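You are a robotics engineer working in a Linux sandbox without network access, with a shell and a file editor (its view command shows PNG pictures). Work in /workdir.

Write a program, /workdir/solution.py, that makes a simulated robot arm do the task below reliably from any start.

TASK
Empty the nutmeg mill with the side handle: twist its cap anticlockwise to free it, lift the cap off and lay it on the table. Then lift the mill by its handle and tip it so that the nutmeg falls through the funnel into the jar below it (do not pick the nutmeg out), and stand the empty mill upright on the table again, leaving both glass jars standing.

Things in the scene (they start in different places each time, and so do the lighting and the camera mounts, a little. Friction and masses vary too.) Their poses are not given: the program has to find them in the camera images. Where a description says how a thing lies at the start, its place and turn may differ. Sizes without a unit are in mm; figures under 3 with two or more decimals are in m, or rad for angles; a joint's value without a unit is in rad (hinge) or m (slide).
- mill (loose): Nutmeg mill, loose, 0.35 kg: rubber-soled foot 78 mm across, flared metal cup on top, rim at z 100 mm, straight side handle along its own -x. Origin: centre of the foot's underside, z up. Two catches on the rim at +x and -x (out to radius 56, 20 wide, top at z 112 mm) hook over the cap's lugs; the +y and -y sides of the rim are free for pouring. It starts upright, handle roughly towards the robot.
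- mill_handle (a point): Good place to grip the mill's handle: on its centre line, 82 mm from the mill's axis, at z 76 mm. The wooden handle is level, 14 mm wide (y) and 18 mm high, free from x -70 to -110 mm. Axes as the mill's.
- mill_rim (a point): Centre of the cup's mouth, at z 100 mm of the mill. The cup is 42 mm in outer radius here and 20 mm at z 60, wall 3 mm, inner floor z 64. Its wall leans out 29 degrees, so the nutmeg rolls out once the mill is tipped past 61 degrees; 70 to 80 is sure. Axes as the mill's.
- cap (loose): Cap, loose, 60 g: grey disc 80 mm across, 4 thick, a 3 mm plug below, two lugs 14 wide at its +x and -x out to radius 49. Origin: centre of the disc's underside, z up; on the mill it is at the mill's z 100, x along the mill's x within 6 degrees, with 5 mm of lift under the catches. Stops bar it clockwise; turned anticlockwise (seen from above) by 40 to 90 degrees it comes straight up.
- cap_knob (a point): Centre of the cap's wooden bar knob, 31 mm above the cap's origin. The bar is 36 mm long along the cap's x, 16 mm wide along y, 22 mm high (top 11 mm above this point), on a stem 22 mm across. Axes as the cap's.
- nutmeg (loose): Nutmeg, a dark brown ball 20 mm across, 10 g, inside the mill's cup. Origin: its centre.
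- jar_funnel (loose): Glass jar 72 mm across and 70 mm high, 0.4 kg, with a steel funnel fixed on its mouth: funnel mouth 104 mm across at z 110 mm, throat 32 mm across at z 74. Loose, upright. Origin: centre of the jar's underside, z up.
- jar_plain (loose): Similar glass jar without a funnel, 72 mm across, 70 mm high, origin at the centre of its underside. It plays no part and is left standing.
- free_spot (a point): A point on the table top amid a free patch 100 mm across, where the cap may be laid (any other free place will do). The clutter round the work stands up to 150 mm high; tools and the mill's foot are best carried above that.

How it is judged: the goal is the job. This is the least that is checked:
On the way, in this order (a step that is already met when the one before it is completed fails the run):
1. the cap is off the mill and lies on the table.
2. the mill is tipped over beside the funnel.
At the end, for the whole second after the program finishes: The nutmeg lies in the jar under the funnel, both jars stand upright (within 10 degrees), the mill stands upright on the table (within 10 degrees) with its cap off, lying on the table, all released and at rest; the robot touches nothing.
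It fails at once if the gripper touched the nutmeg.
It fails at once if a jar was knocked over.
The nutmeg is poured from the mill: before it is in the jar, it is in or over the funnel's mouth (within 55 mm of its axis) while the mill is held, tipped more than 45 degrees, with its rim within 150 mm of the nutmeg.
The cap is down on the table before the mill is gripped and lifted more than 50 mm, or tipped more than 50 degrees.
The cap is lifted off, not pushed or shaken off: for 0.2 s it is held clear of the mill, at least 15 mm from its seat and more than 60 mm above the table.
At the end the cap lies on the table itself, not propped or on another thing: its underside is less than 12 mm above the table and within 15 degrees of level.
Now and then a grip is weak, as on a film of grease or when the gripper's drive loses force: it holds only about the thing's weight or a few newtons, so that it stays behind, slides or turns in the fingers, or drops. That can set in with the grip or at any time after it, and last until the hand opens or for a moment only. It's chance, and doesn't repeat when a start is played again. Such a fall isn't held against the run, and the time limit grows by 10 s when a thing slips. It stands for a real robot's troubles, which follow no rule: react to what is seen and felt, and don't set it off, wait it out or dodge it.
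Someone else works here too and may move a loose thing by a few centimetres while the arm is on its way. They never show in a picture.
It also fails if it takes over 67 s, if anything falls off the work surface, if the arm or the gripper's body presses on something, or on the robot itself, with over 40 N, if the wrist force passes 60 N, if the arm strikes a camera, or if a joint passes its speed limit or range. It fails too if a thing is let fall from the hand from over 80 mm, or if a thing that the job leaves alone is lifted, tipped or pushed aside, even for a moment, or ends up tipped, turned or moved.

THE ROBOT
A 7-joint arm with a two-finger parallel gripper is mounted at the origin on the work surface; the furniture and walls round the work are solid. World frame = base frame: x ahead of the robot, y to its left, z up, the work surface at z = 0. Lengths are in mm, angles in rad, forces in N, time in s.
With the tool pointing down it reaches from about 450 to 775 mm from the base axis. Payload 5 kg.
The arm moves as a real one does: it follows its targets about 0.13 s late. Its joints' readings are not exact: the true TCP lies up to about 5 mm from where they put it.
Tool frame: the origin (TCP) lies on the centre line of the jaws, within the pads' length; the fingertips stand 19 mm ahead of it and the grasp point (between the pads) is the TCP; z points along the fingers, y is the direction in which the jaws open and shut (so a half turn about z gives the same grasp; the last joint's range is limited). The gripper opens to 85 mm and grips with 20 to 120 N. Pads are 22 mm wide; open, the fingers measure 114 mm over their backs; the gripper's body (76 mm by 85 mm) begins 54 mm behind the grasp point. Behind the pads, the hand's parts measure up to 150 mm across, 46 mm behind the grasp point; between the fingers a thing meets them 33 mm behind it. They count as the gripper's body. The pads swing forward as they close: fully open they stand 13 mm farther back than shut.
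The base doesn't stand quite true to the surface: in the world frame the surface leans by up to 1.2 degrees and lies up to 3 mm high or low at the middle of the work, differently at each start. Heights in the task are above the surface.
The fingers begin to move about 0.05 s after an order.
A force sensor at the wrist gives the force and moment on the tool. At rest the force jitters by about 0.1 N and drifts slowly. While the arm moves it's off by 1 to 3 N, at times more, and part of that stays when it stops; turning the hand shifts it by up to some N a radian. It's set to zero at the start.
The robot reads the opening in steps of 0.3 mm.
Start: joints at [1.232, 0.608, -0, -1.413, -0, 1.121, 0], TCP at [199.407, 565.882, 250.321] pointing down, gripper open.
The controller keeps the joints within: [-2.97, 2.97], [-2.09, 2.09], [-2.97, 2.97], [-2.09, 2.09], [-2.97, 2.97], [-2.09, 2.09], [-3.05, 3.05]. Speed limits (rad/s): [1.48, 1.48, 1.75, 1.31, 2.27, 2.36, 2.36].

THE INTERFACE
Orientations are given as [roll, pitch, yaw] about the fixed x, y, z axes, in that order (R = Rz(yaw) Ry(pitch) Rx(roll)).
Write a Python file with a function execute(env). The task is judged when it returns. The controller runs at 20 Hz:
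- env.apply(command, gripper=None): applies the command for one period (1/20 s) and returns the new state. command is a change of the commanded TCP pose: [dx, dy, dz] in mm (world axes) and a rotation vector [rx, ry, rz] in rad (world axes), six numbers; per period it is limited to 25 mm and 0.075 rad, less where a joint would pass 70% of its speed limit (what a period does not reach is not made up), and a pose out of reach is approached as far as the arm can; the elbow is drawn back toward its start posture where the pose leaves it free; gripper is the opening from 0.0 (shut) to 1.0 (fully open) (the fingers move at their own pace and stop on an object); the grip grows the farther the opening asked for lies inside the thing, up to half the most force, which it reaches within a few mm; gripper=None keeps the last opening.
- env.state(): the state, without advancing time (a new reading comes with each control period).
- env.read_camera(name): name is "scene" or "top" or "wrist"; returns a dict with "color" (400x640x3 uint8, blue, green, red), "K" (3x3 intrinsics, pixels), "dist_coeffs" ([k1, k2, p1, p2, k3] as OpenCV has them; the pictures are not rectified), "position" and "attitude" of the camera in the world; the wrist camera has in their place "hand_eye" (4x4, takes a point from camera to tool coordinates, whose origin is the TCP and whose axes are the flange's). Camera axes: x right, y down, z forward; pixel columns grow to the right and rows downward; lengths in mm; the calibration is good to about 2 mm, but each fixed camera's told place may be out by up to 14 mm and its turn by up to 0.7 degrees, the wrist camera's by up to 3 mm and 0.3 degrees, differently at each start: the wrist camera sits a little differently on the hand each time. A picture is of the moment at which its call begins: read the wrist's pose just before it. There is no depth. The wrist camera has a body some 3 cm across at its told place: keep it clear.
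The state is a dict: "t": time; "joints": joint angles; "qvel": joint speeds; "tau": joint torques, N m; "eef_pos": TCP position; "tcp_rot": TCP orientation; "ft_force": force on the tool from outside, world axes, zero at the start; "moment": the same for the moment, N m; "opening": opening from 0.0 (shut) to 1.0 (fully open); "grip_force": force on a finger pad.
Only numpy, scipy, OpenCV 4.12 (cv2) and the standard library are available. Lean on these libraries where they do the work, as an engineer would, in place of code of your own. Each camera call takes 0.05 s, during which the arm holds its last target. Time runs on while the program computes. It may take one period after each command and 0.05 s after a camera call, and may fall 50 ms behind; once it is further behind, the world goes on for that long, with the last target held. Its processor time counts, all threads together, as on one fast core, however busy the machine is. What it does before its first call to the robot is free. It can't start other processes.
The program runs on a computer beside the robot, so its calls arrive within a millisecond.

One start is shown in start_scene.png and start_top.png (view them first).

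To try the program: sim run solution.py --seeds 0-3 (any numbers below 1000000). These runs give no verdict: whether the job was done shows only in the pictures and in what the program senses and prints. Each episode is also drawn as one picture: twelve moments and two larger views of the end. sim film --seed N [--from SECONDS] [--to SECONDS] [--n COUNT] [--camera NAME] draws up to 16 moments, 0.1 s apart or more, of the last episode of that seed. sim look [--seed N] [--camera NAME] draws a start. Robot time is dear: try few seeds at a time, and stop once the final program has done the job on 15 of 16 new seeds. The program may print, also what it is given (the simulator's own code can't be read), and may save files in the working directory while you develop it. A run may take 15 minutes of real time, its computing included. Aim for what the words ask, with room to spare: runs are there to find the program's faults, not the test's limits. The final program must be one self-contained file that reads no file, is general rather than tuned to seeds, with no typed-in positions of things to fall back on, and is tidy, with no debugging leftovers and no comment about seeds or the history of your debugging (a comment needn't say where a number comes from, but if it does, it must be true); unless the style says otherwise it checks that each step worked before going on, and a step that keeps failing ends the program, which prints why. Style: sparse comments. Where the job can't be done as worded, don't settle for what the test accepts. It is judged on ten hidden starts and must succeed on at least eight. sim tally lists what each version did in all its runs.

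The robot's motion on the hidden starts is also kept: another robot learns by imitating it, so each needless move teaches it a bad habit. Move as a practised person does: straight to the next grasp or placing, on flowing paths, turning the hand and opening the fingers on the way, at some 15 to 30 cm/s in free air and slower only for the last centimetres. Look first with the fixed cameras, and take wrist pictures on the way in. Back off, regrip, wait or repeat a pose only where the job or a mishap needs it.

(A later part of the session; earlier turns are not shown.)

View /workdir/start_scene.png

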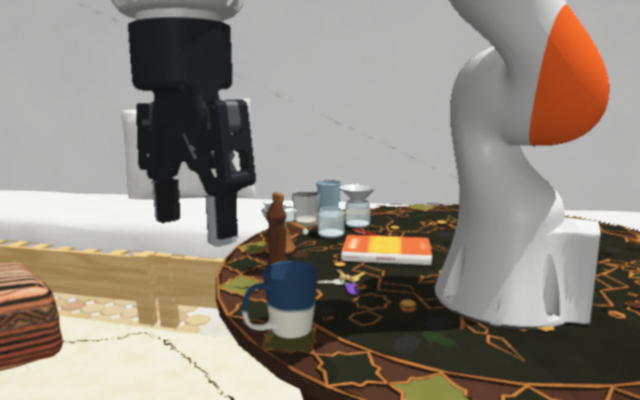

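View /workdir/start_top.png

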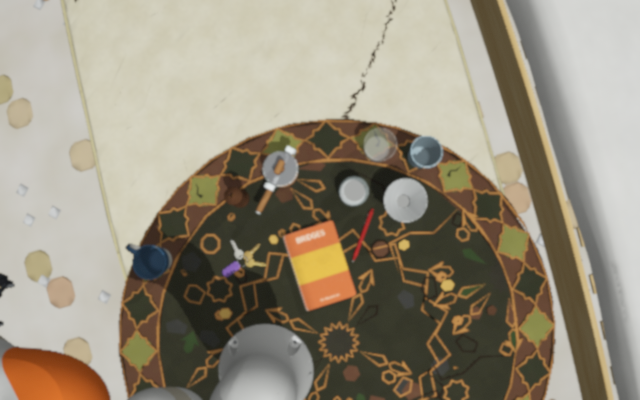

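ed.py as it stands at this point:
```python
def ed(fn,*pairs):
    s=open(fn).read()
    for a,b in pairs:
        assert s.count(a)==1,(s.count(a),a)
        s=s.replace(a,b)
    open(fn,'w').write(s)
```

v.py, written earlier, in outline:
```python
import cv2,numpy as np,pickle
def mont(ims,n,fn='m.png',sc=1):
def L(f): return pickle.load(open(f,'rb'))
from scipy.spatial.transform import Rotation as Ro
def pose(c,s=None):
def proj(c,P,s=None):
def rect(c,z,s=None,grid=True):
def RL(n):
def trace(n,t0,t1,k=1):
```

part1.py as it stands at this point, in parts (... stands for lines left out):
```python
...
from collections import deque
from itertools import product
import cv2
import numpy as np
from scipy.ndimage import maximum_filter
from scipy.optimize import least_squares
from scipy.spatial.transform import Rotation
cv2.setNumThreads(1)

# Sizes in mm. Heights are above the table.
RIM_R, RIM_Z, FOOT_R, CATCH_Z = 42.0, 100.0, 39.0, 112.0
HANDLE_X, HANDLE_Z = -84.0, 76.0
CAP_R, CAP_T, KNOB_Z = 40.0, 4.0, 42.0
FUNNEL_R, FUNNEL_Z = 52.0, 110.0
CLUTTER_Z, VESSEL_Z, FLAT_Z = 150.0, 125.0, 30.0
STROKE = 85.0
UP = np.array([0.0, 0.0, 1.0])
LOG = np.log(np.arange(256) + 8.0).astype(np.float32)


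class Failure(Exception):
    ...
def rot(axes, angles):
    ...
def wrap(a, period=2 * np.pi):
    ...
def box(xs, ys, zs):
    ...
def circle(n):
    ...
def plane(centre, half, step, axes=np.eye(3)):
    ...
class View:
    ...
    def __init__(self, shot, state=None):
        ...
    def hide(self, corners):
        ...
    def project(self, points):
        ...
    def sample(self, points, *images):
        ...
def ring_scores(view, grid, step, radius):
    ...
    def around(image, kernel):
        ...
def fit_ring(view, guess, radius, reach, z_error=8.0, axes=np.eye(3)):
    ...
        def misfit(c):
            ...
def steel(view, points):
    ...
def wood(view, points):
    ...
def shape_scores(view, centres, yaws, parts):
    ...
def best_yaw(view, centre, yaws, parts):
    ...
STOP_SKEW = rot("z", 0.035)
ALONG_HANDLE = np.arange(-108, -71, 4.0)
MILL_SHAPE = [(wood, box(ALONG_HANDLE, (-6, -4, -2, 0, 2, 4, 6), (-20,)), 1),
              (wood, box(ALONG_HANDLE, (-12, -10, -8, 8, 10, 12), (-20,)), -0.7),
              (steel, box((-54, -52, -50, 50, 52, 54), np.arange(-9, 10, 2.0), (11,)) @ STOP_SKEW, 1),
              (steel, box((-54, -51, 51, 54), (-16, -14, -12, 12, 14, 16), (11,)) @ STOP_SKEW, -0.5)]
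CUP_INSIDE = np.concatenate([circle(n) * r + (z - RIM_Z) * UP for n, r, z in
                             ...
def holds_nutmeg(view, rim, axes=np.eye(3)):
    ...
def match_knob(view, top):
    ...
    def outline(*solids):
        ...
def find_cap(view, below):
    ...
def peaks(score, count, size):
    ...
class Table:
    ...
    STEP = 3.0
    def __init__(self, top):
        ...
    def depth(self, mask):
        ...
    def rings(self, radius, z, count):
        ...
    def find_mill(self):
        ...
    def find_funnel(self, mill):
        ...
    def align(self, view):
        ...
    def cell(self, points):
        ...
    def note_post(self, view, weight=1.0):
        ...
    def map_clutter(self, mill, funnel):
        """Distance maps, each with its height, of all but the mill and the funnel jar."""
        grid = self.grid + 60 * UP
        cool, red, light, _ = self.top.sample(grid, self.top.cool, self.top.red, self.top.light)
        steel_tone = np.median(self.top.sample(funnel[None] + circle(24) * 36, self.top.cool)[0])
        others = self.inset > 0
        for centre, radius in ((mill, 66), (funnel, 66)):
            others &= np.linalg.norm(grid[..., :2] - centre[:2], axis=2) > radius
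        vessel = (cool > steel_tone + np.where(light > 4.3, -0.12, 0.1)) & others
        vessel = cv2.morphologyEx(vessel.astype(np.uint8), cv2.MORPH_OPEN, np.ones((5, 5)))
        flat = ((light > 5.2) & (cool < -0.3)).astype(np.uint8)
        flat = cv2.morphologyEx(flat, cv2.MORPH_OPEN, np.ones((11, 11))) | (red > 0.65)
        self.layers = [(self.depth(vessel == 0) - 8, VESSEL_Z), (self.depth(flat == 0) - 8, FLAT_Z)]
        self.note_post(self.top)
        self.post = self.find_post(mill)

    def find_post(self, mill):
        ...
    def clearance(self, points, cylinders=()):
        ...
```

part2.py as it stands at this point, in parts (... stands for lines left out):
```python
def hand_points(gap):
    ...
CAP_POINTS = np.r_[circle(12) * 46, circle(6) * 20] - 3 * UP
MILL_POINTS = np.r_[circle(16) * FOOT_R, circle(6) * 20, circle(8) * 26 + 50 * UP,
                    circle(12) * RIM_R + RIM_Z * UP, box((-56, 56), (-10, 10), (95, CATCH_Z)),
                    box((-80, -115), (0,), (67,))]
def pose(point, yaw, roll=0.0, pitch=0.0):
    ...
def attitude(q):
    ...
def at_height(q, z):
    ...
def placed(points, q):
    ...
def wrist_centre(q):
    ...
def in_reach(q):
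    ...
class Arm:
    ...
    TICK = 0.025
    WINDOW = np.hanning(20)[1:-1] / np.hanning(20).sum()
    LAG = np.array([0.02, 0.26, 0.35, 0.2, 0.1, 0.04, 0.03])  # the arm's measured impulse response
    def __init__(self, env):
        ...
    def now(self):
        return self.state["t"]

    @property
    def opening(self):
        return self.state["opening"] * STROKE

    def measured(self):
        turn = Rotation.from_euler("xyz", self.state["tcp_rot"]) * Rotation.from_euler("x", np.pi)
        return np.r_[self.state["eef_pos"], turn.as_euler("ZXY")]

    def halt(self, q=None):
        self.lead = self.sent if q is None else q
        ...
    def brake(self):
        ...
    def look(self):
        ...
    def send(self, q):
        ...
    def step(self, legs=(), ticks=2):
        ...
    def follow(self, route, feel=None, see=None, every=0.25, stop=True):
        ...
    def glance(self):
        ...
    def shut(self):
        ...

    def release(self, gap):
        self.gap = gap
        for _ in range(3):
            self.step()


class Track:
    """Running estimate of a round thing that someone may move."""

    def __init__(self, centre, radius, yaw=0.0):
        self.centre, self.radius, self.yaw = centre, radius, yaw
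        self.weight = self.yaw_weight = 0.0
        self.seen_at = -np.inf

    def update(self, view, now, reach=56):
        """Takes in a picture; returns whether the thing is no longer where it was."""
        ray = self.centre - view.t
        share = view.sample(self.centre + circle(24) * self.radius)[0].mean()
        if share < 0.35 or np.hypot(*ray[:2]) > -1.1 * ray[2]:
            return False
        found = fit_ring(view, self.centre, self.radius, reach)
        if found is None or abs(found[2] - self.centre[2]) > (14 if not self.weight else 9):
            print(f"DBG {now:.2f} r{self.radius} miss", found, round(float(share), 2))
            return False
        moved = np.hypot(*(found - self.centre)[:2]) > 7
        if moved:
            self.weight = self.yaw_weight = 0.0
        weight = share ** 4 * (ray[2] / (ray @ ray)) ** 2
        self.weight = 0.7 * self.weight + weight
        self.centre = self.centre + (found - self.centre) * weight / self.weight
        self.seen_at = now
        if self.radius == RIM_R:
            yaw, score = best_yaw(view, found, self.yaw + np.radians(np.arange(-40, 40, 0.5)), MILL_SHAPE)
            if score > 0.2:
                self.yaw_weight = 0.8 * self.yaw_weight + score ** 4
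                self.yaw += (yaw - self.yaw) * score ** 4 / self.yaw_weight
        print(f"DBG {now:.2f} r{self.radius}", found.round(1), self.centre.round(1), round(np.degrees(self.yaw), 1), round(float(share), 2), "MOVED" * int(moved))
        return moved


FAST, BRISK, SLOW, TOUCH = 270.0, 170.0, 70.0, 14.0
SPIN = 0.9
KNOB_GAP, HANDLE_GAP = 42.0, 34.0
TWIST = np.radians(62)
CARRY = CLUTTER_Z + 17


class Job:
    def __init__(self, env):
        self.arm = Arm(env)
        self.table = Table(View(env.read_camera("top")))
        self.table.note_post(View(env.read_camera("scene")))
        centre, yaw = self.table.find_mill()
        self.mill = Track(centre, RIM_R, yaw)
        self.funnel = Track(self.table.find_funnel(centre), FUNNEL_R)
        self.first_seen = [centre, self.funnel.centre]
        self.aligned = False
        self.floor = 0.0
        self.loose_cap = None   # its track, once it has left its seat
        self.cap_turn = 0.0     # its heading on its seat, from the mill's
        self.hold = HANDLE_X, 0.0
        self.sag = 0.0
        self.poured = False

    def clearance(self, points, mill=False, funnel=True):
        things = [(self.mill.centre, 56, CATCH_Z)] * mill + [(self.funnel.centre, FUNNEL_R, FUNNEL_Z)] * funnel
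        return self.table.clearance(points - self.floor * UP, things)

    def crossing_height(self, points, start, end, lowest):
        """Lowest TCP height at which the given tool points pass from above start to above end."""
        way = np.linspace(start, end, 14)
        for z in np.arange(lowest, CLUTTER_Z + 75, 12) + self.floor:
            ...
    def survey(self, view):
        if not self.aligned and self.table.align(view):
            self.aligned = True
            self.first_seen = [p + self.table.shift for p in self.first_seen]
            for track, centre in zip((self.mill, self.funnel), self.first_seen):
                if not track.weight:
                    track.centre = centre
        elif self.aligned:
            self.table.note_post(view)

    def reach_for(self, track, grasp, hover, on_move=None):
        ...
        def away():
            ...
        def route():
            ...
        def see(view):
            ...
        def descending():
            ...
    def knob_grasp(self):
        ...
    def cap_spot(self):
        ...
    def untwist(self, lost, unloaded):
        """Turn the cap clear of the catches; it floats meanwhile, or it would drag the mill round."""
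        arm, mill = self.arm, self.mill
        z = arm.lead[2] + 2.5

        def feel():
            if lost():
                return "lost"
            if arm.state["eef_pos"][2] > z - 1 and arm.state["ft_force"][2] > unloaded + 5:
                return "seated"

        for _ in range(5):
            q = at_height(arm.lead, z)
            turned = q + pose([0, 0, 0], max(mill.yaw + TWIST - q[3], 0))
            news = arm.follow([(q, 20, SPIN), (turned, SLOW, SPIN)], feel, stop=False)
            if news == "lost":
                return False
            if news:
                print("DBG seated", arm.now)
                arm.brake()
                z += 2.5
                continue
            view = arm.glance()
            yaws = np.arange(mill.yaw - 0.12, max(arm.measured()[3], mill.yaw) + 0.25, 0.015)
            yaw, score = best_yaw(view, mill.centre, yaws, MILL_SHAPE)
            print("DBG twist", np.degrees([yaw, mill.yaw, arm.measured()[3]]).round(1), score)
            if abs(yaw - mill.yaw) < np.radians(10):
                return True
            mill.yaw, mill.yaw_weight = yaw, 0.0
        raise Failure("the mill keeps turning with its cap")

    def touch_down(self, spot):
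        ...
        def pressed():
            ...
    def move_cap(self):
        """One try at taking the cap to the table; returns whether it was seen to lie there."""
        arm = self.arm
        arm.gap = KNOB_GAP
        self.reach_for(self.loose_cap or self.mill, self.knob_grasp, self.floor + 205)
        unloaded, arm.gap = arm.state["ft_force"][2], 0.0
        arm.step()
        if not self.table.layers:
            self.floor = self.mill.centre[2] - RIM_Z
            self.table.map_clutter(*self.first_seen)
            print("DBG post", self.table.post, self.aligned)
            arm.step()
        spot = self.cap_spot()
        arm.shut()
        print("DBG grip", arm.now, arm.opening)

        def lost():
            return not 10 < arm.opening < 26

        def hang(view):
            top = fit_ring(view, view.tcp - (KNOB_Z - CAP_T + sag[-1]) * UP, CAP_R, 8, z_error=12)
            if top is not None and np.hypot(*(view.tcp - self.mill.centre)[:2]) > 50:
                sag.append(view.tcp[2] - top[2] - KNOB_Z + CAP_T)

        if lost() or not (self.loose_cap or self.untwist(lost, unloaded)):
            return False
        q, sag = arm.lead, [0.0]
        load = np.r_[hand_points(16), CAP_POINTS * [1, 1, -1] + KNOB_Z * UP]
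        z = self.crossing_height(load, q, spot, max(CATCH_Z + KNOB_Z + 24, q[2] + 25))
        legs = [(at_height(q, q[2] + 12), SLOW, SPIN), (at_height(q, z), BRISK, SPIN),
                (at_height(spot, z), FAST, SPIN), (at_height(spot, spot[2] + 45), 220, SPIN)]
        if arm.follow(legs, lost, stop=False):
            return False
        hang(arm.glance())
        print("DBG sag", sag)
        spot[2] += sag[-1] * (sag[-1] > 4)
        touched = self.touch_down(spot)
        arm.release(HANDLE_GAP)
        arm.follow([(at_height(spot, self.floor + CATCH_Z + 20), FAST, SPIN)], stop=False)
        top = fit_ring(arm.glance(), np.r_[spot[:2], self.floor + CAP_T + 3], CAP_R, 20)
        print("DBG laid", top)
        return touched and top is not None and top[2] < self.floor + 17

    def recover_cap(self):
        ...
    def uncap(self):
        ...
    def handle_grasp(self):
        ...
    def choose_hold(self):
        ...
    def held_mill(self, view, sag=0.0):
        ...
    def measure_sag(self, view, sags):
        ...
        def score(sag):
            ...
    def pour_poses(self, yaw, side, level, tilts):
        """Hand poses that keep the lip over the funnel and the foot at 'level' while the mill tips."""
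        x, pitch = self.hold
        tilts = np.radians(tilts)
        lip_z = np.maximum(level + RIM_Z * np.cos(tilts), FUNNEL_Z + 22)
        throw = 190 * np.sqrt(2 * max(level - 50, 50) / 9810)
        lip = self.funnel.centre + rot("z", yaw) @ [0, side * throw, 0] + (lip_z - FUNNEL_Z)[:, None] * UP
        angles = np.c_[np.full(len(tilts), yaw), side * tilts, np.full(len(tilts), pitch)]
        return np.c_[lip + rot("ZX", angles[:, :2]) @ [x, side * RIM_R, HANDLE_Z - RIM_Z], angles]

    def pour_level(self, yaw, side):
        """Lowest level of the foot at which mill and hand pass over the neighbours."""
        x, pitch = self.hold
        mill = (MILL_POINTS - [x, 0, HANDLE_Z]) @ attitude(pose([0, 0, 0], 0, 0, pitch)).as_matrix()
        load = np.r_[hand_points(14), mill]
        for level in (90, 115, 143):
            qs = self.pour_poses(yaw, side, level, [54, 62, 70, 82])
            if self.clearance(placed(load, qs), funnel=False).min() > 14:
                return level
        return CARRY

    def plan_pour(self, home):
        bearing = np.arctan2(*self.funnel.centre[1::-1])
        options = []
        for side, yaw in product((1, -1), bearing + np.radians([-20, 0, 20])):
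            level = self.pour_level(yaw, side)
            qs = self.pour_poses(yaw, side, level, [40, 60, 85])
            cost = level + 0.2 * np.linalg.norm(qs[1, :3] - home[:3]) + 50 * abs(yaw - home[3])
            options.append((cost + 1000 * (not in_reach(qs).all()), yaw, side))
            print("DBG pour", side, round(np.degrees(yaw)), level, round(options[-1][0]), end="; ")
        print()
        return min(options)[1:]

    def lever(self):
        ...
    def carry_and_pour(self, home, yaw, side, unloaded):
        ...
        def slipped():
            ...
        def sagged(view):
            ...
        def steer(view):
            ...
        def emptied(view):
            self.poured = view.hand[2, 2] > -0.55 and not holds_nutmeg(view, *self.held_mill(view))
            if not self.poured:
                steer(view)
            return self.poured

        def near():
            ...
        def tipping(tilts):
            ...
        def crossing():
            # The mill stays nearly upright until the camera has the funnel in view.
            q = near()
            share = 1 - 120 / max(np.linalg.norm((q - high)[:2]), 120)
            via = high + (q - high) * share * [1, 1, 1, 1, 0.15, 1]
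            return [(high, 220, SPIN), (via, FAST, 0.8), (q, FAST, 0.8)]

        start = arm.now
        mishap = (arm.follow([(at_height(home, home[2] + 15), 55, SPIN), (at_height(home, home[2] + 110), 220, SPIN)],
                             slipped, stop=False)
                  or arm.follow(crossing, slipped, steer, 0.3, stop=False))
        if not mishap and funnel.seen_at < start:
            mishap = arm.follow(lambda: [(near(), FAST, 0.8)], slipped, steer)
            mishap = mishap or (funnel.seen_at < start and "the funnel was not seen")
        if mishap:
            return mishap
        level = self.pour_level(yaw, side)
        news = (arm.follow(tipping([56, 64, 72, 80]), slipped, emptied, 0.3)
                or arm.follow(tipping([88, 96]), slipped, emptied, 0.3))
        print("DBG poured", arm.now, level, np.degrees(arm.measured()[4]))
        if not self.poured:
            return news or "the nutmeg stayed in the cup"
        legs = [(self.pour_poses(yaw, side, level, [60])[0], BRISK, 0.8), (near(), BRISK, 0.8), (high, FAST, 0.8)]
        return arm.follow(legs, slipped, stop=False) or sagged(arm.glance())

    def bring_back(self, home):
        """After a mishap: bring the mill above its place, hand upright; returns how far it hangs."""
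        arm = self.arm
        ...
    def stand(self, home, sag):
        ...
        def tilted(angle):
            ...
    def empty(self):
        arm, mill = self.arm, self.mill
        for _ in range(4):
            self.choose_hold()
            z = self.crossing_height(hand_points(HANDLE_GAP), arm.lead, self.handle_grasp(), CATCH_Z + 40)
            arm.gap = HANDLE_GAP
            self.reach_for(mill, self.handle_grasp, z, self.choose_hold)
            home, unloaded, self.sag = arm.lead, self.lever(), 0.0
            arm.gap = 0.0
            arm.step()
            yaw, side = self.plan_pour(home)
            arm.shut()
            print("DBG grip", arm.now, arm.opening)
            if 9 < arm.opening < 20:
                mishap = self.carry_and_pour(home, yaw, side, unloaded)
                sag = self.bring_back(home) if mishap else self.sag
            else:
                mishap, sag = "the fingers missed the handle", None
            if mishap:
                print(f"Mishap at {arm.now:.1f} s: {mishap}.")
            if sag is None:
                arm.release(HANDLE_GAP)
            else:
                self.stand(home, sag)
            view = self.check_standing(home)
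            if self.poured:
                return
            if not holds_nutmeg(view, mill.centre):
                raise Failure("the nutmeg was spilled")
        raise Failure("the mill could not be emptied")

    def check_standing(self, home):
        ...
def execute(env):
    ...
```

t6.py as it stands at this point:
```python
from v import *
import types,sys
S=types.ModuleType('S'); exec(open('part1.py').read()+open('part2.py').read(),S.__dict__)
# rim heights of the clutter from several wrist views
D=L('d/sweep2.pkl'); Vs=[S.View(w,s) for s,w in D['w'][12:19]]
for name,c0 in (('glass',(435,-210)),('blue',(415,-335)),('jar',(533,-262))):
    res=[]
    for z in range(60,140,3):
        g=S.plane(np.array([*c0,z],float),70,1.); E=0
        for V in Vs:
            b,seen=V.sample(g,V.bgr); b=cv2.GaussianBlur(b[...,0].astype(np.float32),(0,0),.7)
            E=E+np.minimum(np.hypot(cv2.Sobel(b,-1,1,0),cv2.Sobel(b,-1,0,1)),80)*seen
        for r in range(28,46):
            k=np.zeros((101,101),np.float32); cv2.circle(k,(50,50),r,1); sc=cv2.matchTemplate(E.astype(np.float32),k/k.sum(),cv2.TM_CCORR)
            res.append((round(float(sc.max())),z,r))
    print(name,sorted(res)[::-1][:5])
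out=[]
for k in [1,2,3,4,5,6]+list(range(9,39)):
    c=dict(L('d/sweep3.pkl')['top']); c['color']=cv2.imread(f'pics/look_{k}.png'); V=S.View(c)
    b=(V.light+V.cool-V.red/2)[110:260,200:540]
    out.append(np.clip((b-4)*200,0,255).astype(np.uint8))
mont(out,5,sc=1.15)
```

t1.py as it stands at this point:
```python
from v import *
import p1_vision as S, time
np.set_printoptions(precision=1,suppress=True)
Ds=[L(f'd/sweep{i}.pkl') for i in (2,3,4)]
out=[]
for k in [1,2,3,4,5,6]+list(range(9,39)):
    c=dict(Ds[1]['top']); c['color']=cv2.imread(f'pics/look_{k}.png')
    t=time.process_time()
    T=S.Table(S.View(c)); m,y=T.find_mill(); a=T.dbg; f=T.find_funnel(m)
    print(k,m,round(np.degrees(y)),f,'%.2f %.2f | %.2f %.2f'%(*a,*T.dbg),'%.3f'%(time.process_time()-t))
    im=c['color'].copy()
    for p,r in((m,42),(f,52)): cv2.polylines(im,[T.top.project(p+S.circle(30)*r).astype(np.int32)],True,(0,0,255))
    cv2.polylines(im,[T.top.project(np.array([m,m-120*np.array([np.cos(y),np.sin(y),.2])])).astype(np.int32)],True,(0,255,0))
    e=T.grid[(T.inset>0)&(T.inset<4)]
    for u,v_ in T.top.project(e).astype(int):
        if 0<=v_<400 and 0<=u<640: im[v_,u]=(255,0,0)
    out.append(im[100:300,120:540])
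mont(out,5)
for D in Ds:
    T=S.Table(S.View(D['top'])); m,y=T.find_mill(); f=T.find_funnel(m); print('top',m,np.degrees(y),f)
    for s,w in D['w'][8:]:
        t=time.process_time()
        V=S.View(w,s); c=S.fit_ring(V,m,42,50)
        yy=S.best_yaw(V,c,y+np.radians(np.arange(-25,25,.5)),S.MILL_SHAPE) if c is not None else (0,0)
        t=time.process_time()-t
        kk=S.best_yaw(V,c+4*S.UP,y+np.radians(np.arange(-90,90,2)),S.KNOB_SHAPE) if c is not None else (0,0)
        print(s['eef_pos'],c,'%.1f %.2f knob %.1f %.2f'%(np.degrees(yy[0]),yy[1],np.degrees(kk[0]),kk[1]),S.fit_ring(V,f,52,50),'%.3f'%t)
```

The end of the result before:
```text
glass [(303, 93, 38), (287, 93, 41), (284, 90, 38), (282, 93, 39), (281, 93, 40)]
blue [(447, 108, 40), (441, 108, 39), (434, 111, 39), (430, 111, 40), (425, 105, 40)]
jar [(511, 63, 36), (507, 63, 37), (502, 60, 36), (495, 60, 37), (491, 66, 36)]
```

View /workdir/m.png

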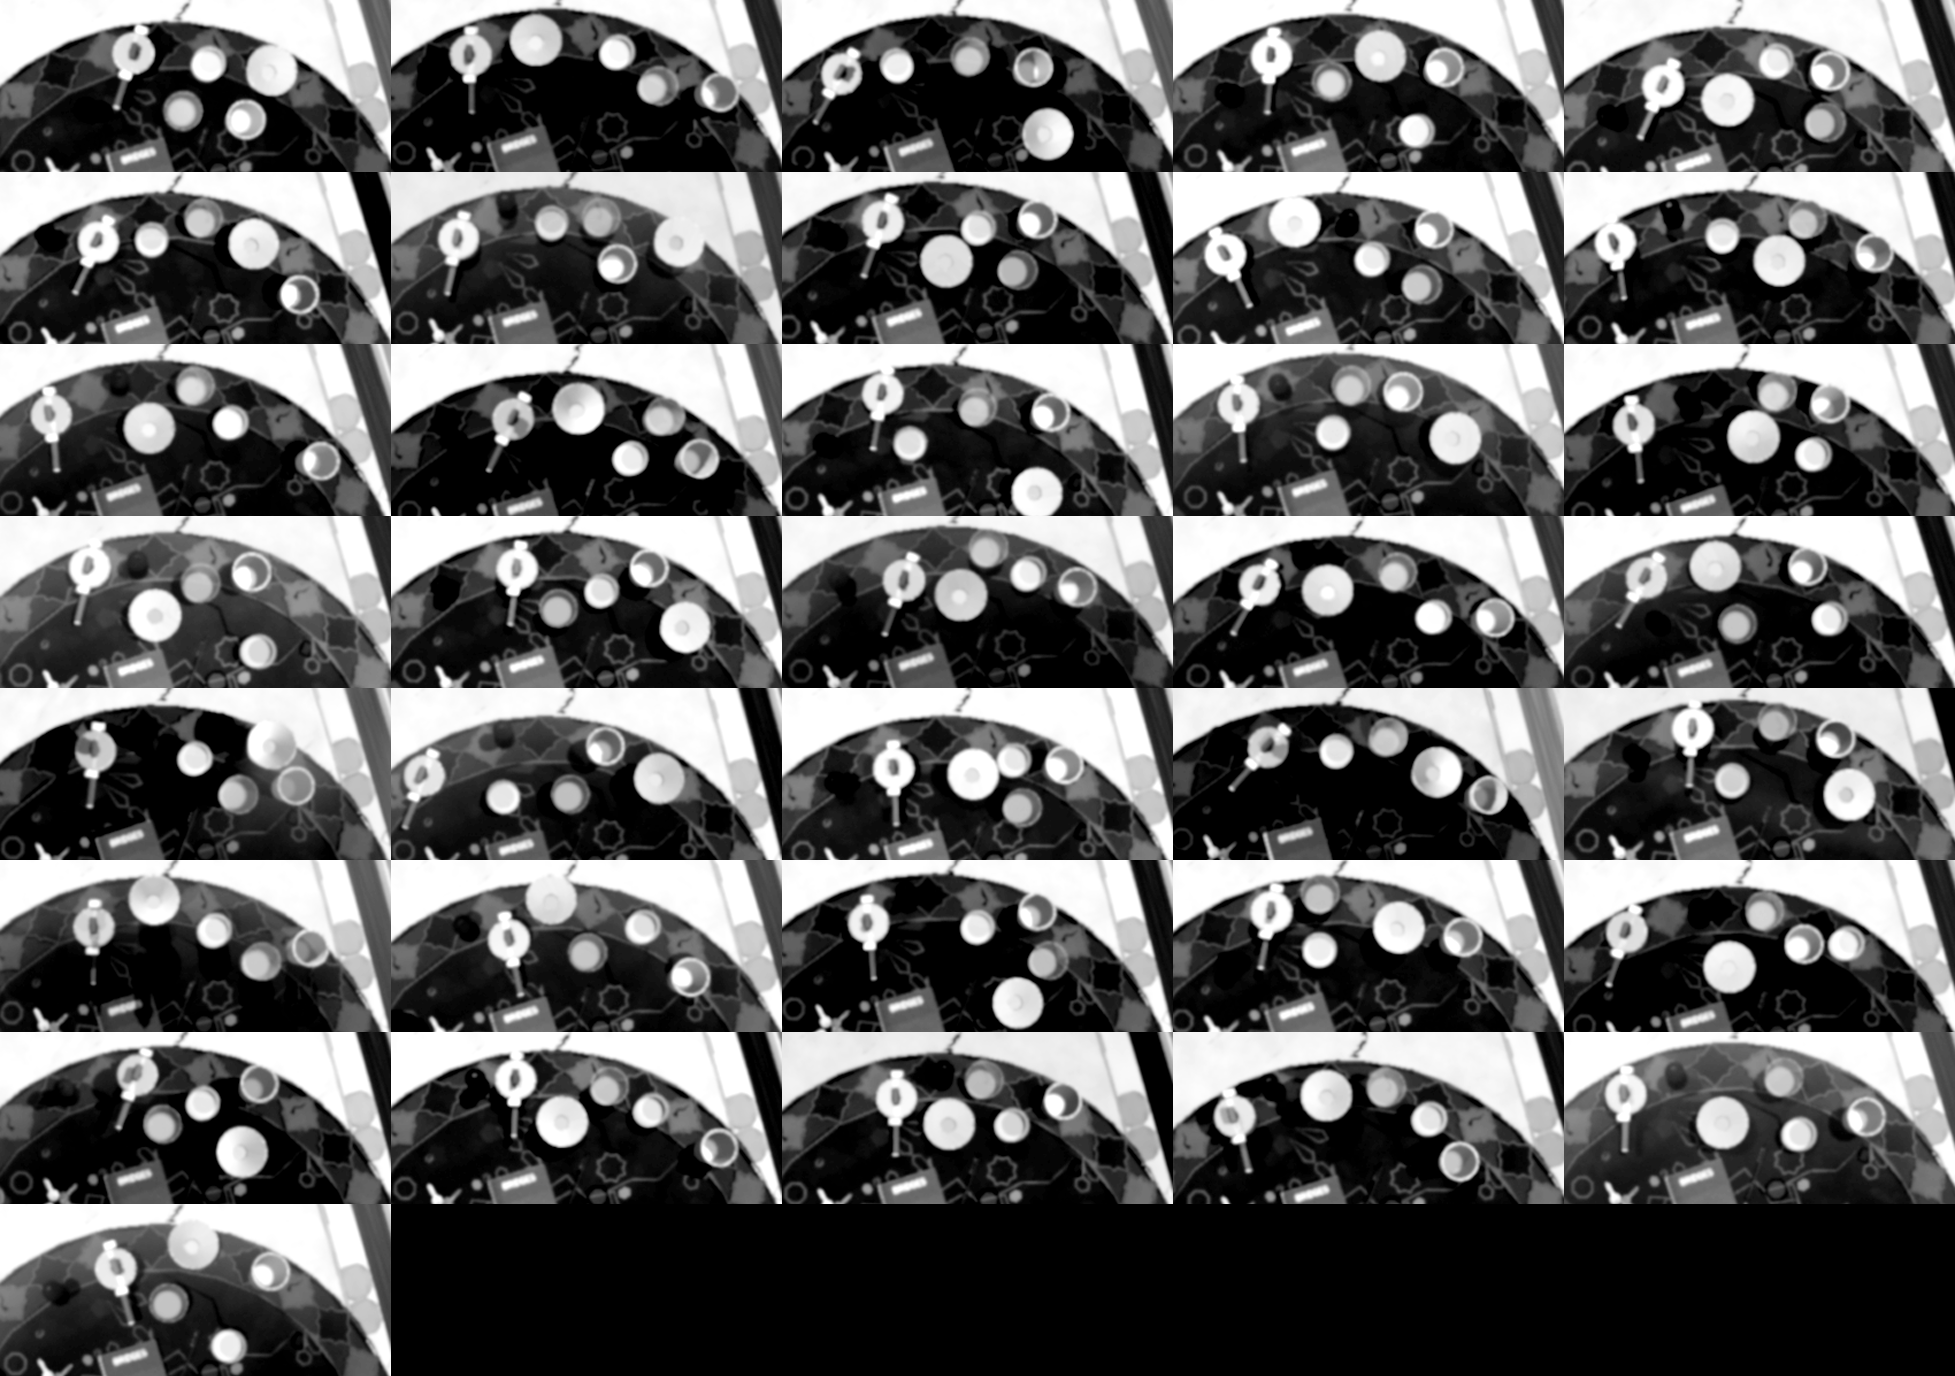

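```bash
cd /workdir; python3 - <<'E'
from ed import ed
s=open('part1.py').read()
a=s.index("        grid = self.grid + 60 * UP"); b=s.index("        self.note_post(self.top)")
s=s[:a]+'''        top = self.top
        blue = top.light + top.cool - top.red / 2
        steel_cool, steel_blue, _ = map(np.median, top.sample(funnel + circle(24)[None] * 36, top.cool, blue))
        cool, blue, _ = top.sample(self.grid + 60 * UP, top.cool - steel_cool, blue - steel_blue)
        vessel = ((cool > 0.1) | (cool > -0.3) & (blue > -0.45)) & (self.inset > 20)
        for centre in (mill, funnel):
            vessel &= np.linalg.norm(self.grid[..., :2] - centre[:2], axis=2) > 66
        vessel = cv2.morphologyEx(vessel.astype(np.uint8), cv2.MORPH_OPEN, np.ones((5, 5)))
        cool, red, light, _ = top.sample(self.grid + 15 * UP, top.cool - steel_cool, top.red, top.light)
        flat = ((red > 0.44) & (light > 4.7) | (light > 5.3)) & (self.inset > 100)
        flat = cv2.morphologyEx(flat.astype(np.uint8), cv2.MORPH_OPEN, np.ones((6, 6))) | (red > 0.65)
        self.layers = [(self.depth(vessel == 0) - 14, VESSEL_Z), (self.depth(flat == 0) - 6, FLAT_Z)]
'''+s[b:]
s=s.replace("150.0, 125.0, 30.0","150.0, 112.0, 30.0").replace("cool, red, light, _ = top.sample(self.grid + 15 * UP, top.cool - steel_cool, top.red, top.light)","red, light, _ = top.sample(self.grid + 15 * UP, top.red, top.light)")
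open('part1.py','w').write(s)

s=open('part2.py').read()
a=s.index("class Track:"); b=s.index("FAST, BRISK")
s=s[:a]+'''class Track:
    """Running estimate of a round thing that someone may move."""

    def __init__(self, centre, radius, yaw=0.0, least_seen=0.4):
        self.centre, self.radius, self.yaw, self.least_seen = centre, radius, yaw, least_seen
        self.weight = self.yaw_weight = 0.0
        self.seen_at = -np.inf
        self.doubtful = np.zeros(3)

    def update(self, view, now, reach=56):
        """Takes in a picture; returns whether the thing is no longer where it was."""
        def in_sight(centre):
            return view.sample(centre + circle(24) * self.radius)[0].mean()

        ray = self.centre - view.t
        share = in_sight(self.centre)
        if share < self.least_seen or np.hypot(*ray[:2]) > -1.1 * ray[2]:
            return False
        found = fit_ring(view, self.centre, self.radius, reach, 8.0 if share > 0.45 else 3.0)
        if found is None or abs(found[2] - self.centre[2]) > (9 if self.weight else 14):
            print(f"DBG {now:.2f} r{self.radius} miss", found, round(float(share), 2))
            return False
        share = max(in_sight(found), 0.1)
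        moved = np.hypot(*(found - self.centre)[:2]) > (7 if self.weight else 12)
        if moved and share < 0.45 and np.hypot(*(found - self.doubtful)[:2]) > 5:
            self.doubtful = found  # a short arc may be a neighbour's: wait for a second picture
            print(f"DBG {now:.2f} r{self.radius} doubt", found, round(float(share), 2))
            return False
        if moved:
            self.weight = self.yaw_weight = 0.0
        weight = share ** 4 * (ray[2] / (ray @ ray)) ** 2
        self.weight = 0.7 * self.weight + weight
        self.centre = self.centre + (found - self.centre) * weight / self.weight
        self.seen_at = now
        if self.radius == RIM_R:
            yaw, score = best_yaw(view, found, self.yaw + np.radians(np.arange(-40, 40, 0.5)), MILL_SHAPE)
            if score > 0.2:
                self.yaw_weight = 0.8 * self.yaw_weight + score ** 4
                self.yaw += (yaw - self.yaw) * score ** 4 / self.yaw_weight
        print(f"DBG {now:.2f} r{self.radius}", found.round(1), self.centre.round(1), round(np.degrees(self.yaw), 1), round(float(share), 2), "MOVED" * int(moved))
        return moved


'''+s[b:]
open('part2.py','w').write(s)
ed('part2.py',
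("FUNNEL_R)\n        self.first_seen","FUNNEL_R, least_seen=0.12)\n        self.first_seen"),
("""mill=False, funnel=True):
        things = [(self.mill.centre, 56, CATCH_Z)] * mill + [(self.funnel.centre, FUNNEL_R, FUNNEL_Z)] * funnel
""","""mill=False):
        things = [(self.funnel.centre, FUNNEL_R, FUNNEL_Z)] + [(self.mill.centre, 56, CATCH_Z)] * mill
"""),
("""        throw = 190 * np.sqrt(2 * max(level - 50, 50) / 9810)
        lip = self.funnel.centre + rot("z", yaw) @ [0, side * throw, 0]""","""        lip = self.funnel.centre + rot("z", yaw) @ [0, side * 5, 0]"""),
("""        for level in (90, 115, 143):
            qs = self.pour_poses(yaw, side, level, [54, 62, 70, 82])
            if self.clearance(placed(load, qs), funnel=False).min() > 14:
""","""        rise = self.funnel.centre[2] - FUNNEL_Z - self.floor
        for level in (98, VESSEL_Z + 15, VESSEL_Z + 26):
            qs = self.pour_poses(yaw, side, level, [54, 62, 70, 80])
            if self.clearance(placed(load, qs) - rise * UP).min() > 13:
"""),
("lip_z = np.maximum(level + RIM_Z * np.cos(tilts), FUNNEL_Z + 22)","lip_z = level + RIM_Z * np.cos(np.minimum(tilts, np.radians(73)))"),
("np.radians([-20, 0, 20])","np.radians([-36, -18, 0, 18, 36])"),
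("cost = level + 0.2 *","cost = level + 200 * (level == CARRY) + 0.2 *"),
("options.append((cost + 1000 * (not in_reach(qs).all()), yaw, side))","options.append((cost + 1000 * (not in_reach(qs).all()), yaw, side))"),
("""            mishap = arm.follow(lambda: [(near(), FAST, 0.8)], slipped, steer)
""","""            ahead = pose(rot("z", yaw) @ [40, -25 * side, 25], 0, -0.3 * side)
            mishap = (arm.follow([(near() + ahead, BRISK, 0.8)], slipped, steer)
                      or arm.follow(lambda: [(near(), BRISK, 0.8)], slipped, steer, stop=False))
"""),
("""            if not self.poured:
                steer(view)
""","""            if view.hand[2, 2] < -0.5:
                steer(view)
"""),
("""            self.floor = self.mill.centre[2] - RIM_Z
""","""            self.floor = self.mill.centre[2] - RIM_Z
            self.funnel.centre = np.r_[self.funnel.centre[:2], self.floor + FUNNEL_Z]
"""),
("""        z = arm.lead[2] + 2.5
""","""        seat = arm.lead[2]
        z = seat + 2.5
"""),
("""            if abs(yaw - mill.yaw) < np.radians(10):
                return True
            mill.yaw, mill.yaw_weight = yaw, 0.0
        raise Failure("the mill keeps turning with its cap")""","""            if yaw - mill.yaw > np.radians(12):
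                mill.yaw, mill.yaw_weight = yaw, 0.0
            elif arm.weak:
                print("The grip on the knob is weak: taking it anew.")
                arm.release(KNOB_GAP - 10)
                arm.follow([(at_height(arm.lead, seat), 20, SPIN)])
                arm.shut()
                z = seat + 2.5
            else:
                return True
        raise Failure("the cap could not be twisted free")"""),
("""    def measured(self):""","""    @property
    def weak(self):
        return self.state["grip_force"] < 15

    def measured(self):"""),
("""            print("DBG grip", arm.now, arm.opening)
            if 9 <""","""            if arm.weak and arm.opening > 9:
                print("The grip on the handle is weak: taking it anew.")
                arm.release(HANDLE_GAP)
                arm.shut()
            print("DBG grip", arm.now, arm.opening)
            if 9 <"""),
)
E
cat > t7.py <<'E'
from v import *
import types,sys,time
S=types.ModuleType('S'); exec(open('part1.py').read()+open('part2.py').read(),S.__dict__)
out=[]
for k in [1,2,3,4,5,6]+list(range(9,39)):
    c=dict(L('d/sweep3.pkl')['top']); c['color']=cv2.imread(f'pics/look_{k}.png')
    T=S.Table(S.View(c)); m,_=T.find_mill(); f=T.find_funnel(m); t=time.process_time(); T.map_clutter(m,f); t=time.process_time()-t
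    im=T.top.sample(T.grid+50*S.UP,T.top.bgr)[0].copy()
    for (fld,top),col in zip(T.layers,((0,0,255),(255,0,255))): im[abs(fld)<2]=col
    out.append(im[::-1,::-1][45:185,80:-50])
print(t); mont(out,5,sc=1.25)
E
python3 t7.py
```

View /workdir/m.png

```text
0.06261623999999877
```

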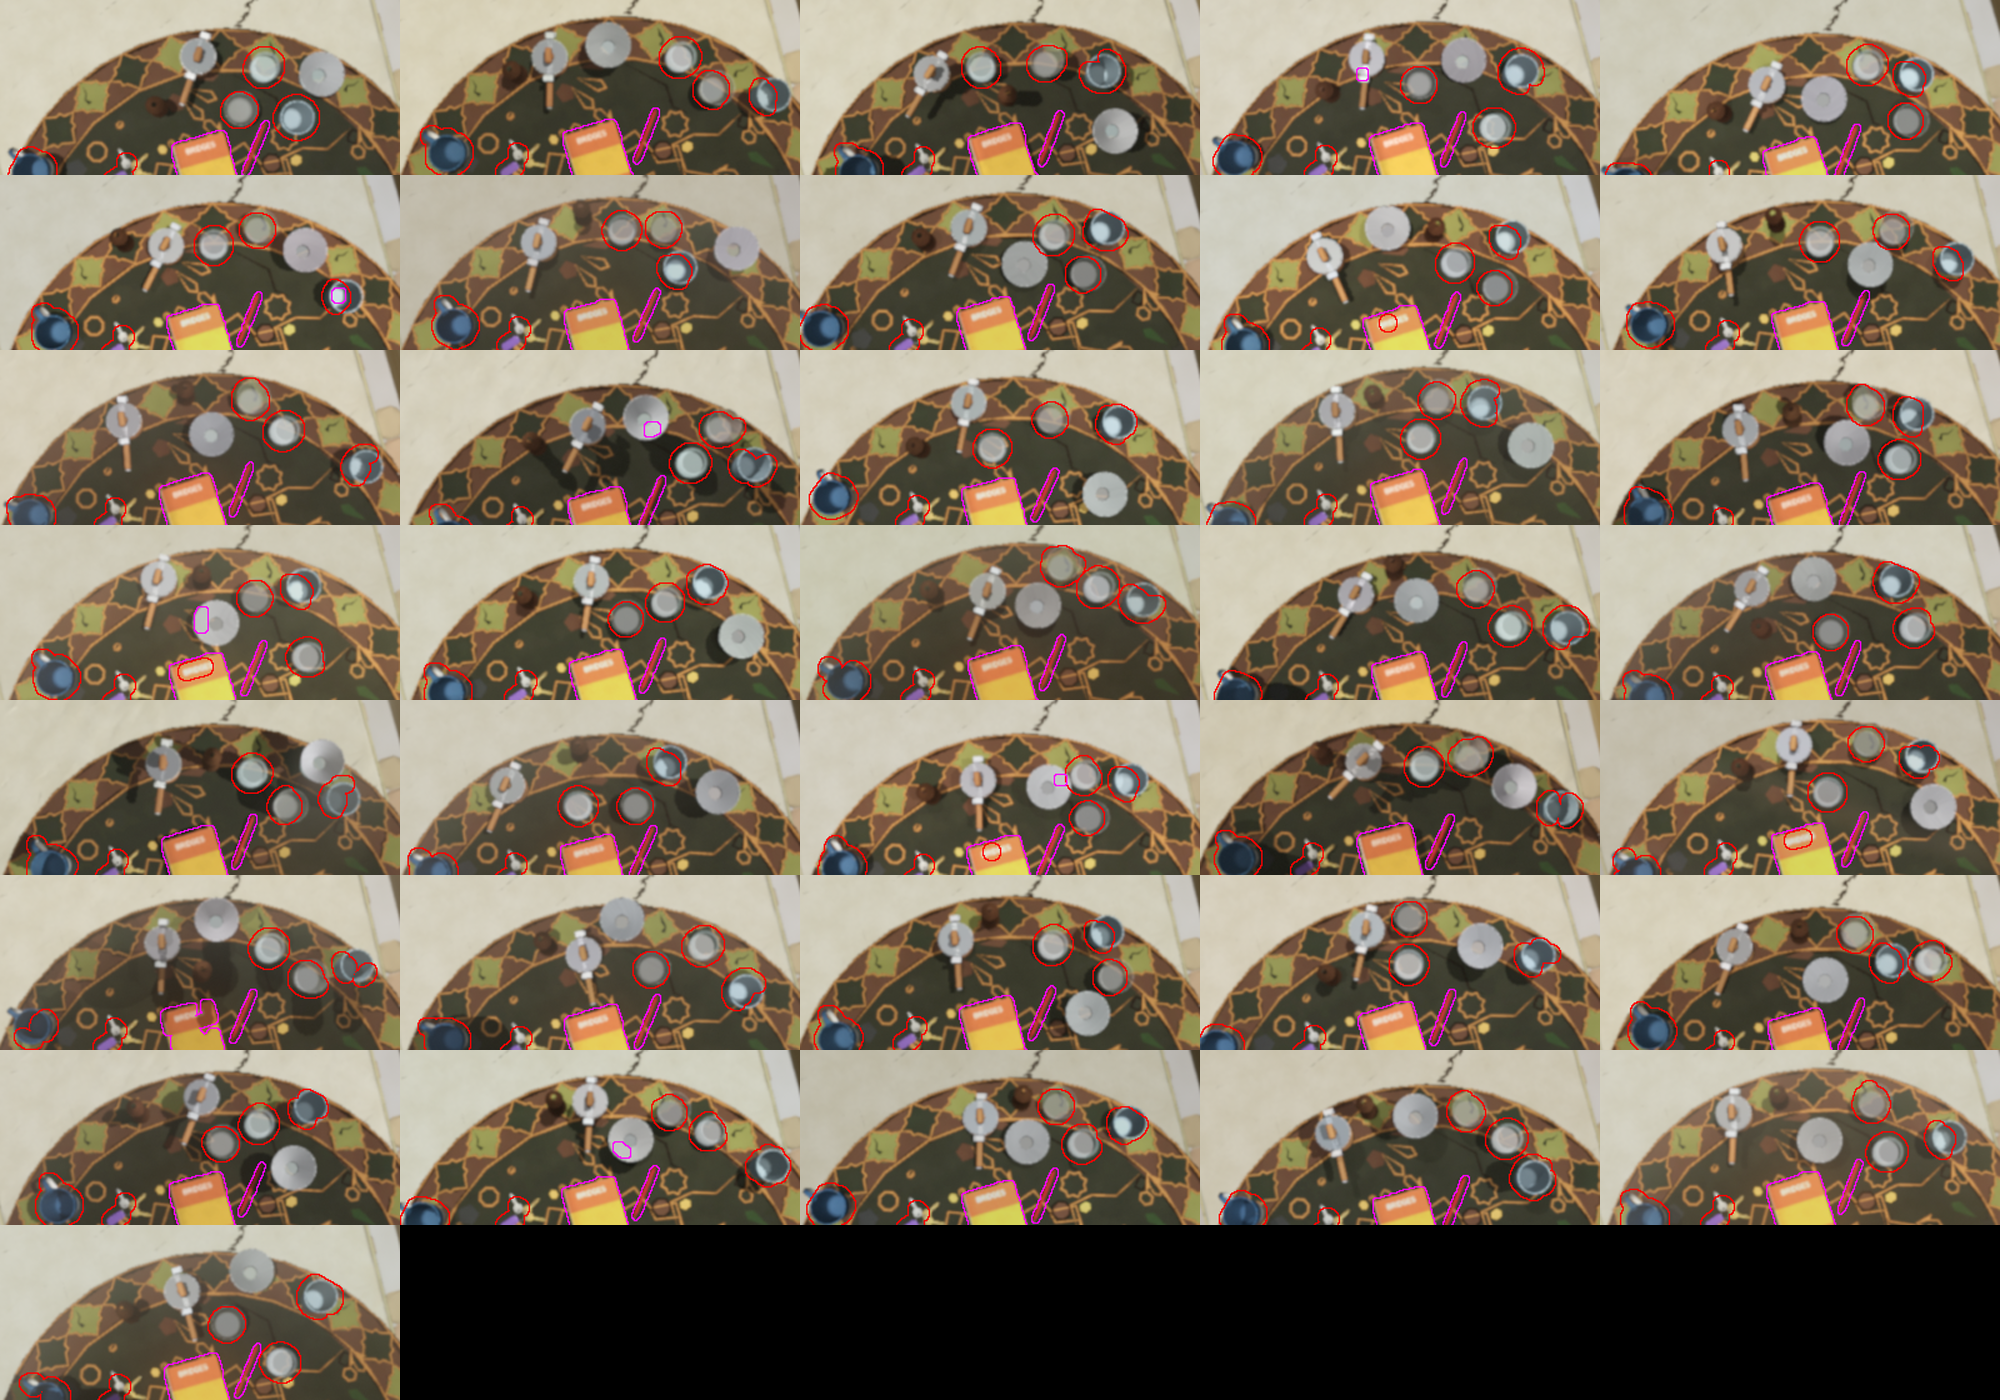

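```bash
cd /workdir; sed -i 's/vessel = ((cool > 0.1) |/vessel = ((cool > -0.02) |/' part1.py; sed -i 's/^\( *\)print("DBG sag", round.*/\1pass/' part2.py; cat > go.sh <<'E'
cat part1.py part2.py $2 harness.py > dev.py; sim run dev.py --seeds $1 > out.txt; grep -v -e 'r[45]2.0 \[.*[0-9] $' -e drawn -e printed out.txt | sed 's/DBG pour//g; s/DBG //; s/peaks (.*limit)//'; sim tally | tail -2 | head -1
E
bash go.sh 4,5,7,8,9,10
```

```text
seed 4: ran (21.2 s)
  : {'wrist_N': 12.54, 'joint_speed': 0.59}
    LOG 9
    2.15 r42.0 miss None 0.56
    post [456.  60.   0.] True
    spot [4.02e+02 1.59e+02 4.55e+01 1.00e-01 0.00e+00 0.00e+00] 27.50835868393382
    grip 4.0 17.73653395784543
    twist [-23.9 -25.8  22.9] 0.25
    sag [0.0, np.float64(1.4089212508754798)]
    touch 8.65 True -0.7148407852631351 3.3755694329738617 21.436533957845427 [-0.7 -0.7 -0.7 -0.9 -0.9  4.6]
    laid [401.94237877 158.32283343   6.36519733]
    hold [4.0, -96.1, 4.4, 3.3, -97.7, -97.5, 3.6]
    9.95 r42.0 miss None 0.46
    10.45 r52.0 miss None 0.33
    10.70 r52.0 miss None 0.25
     1 -58 98 1151;  1 -40 98 135;  1 -22 98 129;  1 -4 98 149;  1 14 98 170;  -1 -58 98 158;  -1 -40 98 148;  -1 -22 127.0 176;  -1 -4 127.0 196;  -1 14 127.0 1216; 
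    grip 11.7 13.006791569086651
    12.50 r52.0 miss None 0.21
    ed 15.2 98 73.26898769029874
    Done: the cap is off, the nutmeg poured and the mill standing.
seed 5: ran (21.45 s)
  : {'wrist_N': 11.73, 'joint_speed': 0.56}
    LOG 10
    2.15 r42.0 miss None 0.58
    post [546.  66.   0.] True
    spot [4.38e+02 1.14e+02 4.49e+01 1.00e-01 0.00e+00 0.00e+00] 26.07231708997285
    grip 4.05 17.44092505854801
    twist [-18.5 -26.4  22.2] 0.22916667
    sag [0.0, np.float64(1.6805052953273787)]
    touch 8.35 True 1.436407873904841 6.154143512248993 21.140925058548007 [-0.8 -0.5 -0.6 -0.4 -0.3 13.1]
    laid [437.91015603 112.75570678   8.02971601]
    hold [10.0, -90.3, 9.4, 9.1, -91.2, -91.5, 8.2]
    9.40 r42.0 miss None 0.5
     1 -73 127.0 230;  1 -55 127.0 213;  1 -37 127.0 198;  1 -19 127.0 198;  1 -1 127.0 218;  -1 -73 127.0 233;  -1 -55 127.0 222;  -1 -37 127.0 212;  -1 -19 127.0 215;  -1 -1 127.0 236; 
    grip 10.95 13.006791569086651
    12.65 r52.0 miss None 0.17
    ed 15.05 127.0 73.17903418231283
    Done: the cap is off, the nutmeg poured and the mill standing.
seed 7: ran (20.6 s)
  : {'wrist_N': 9.9, 'joint_speed': 0.57}
    LOG 12
    2.30 r42.0 miss None 0.58
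    post [516.  30.   0.] True
    spot [4.29e+02 8.70e+01 4.91e+01 2.00e-01 0.00e+00 0.00e+00] 35.0096149401583
    grip 4.15 17.145316159250587
    twist [-21.  -20.4  28.2] 0.25
    sag [0.0, np.float64(0.851777105059881)]
    touch 8.6 True 0.008893880951511335 3.9705222845077515 21.249707259953155 [-0.9 -0.6 -0.5 -0.5 -0.   8.5]
    laid [429.31243205  87.47285181  11.79182481]
    hold [10.0, 9.7, 9.4, 9.1, -91.2, -91.5, 8.2]
    9.65 r42.0 miss None 0.42
     1 -60 98 1155;  1 -42 98 1142;  1 -24 98 130;  1 -6 98 144;  1 12 98 165;  -1 -60 98 167;  -1 -42 127.0 188;  -1 -24 127.0 177;  -1 -6 127.0 1190;  -1 12 127.0 1209; 
    grip 11.2 13.006791569086651
    ed 14.7 98 73.27565593977057
    Done: the cap is off, the nutmeg poured and the mill standing.
seed 8: ran (20.1 s)
  : {'wrist_N': 26.44, 'joint_speed': 0.46}; upsets: ['jar_funnel was moved 16 mm at 10.0 s']
    LOG 11
    1.85 r42.0 miss None 0.58
    post [ 564. -216.    0.] True
    spot [411.  141.   46.8   1.5   0.    0. ] 27.704850446893772
    grip 3.7 14.780444964871194
    twist [25.7 25.8 74.4] 0.26182345
    sag [0.0, np.float64(2.503832019395375)]
    touch 7.5 True 0.621026026507451 3.2868747040629387 16.784836065573767 [-0.7 -0.7 -0.1  0.1  0.   6.7]
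    laid [410.67856919 140.56120678   7.79376436]
    hold [10.0, -90.3, 9.4, 9.1, -91.2, -91.5, 8.2]
    8.80 r42.0 miss [492.17110836  49.5784774  113.00076069] 0.42
     1 -48 98 1192;  1 -30 98 173;  1 -12 98 156;  1 6 98 142;  1 24 127.0 163;  -1 -48 98 190;  -1 -30 167.0 456;  -1 -12 167.0 445;  -1 6 167.0 433;  -1 24 167.0 1423; 
    grip 10.6 13.006791569086651
    11.70 r52.0 doubt [573.94935088 -92.1220677  111.86492911] 0.42
    12.00 r52.0 [574.  -94.1 108.5] [574.  -94.1 108.5] 0.0 0.5 MOVED
    ed 14.1 98 71.88027121324208
    Done: the cap is off, the nutmeg poured and the mill standing.
seed 9: ran (21.0 s)
  : {'wrist_N': 23.93, 'joint_speed': 0.56}; upsets: ['jar_funnel was moved 22 mm at 13.7 s']
    LOG 13
    1.75 r42.0 miss None 0.67
    2.00 r42.0 miss None 1.0
    post [582. -54.   0.] True
    spot [447.  -48.   45.    0.7   0.    0. ] 24.96279525756836
    grip 3.65 14.484836065573768
    twist [10.5  9.1 57.7] 0.253761
    sag [0.0, np.float64(2.2305392560608936)]
    touch 7.5 True 1.375318155310481 4.666451218509948 16.784836065573767 [-1.9 -0.5 -0.2 -0.2 -0.   8. ]
    laid [444.90667195 -46.63445287   7.08961085]
    hold [10.0, -90.3, 9.4, 9.1, -91.2, -91.5, 8.2]
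     1 -67 127.0 1248;  1 -49 127.0 232;  1 -31 127.0 218;  1 -13 127.0 206;  1 5 127.0 195;  -1 -67 127.0 254;  -1 -49 138.0 255;  -1 -31 98 202;  -1 -13 98 192;  -1 5 98 1182; 
    grip 10.1 13.006791569086651
    ed 14.5 98 -74.33470192894092
    Done: the cap is off, the nutmeg poured and the mill standing.
seed 10: ran (20.15 s)
  : {'wrist_N': 10.74, 'joint_speed': 0.56}
    LOG 14
    1.85 r42.0 miss None 0.62
    2.10 r42.0 miss None 1.0
    post [ 582. -108.    0.] True
    spot [411.  141.   46.3   0.6   0.    0. ] 25.355373752833316
    grip 3.75 17.73653395784543
    twist [ 3.6  3.1 51.8] 0.26120186
    sag [0.0, np.float64(1.4258011688230567)]
    touch 7.65 True 0.7316113680977452 6.138249635696411 21.140925058548007 [-0.3 -0.4 -0.1 -0.4 -0.5 12.4]
    laid [410.60593657 142.73466347   8.22971363]
    hold [10.0, -90.3, 9.4, 9.1, -91.2, -91.5, 8.2]
     1 -57 167.0 1461;  1 -39 167.0 1445;  1 -21 98 153;  1 -3 98 141;  1 15 98 151;  -1 -57 127.0 222;  -1 -39 98 179;  -1 -21 98 169;  -1 -3 127.0 1189;  -1 15 127.0 1198; 
    grip 10.25 13.006791569086651
    ed 14.05 98 76.7116388882478
    Done: the cap is off, the nutmeg poured and the mill standing.
6 run
version 8, dev.py: 6 runs, on seeds 4-5,7-10; peak wrist force 26 N, highest fall 52 mm, largest shift of a thing to be left alone 0 mm
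```

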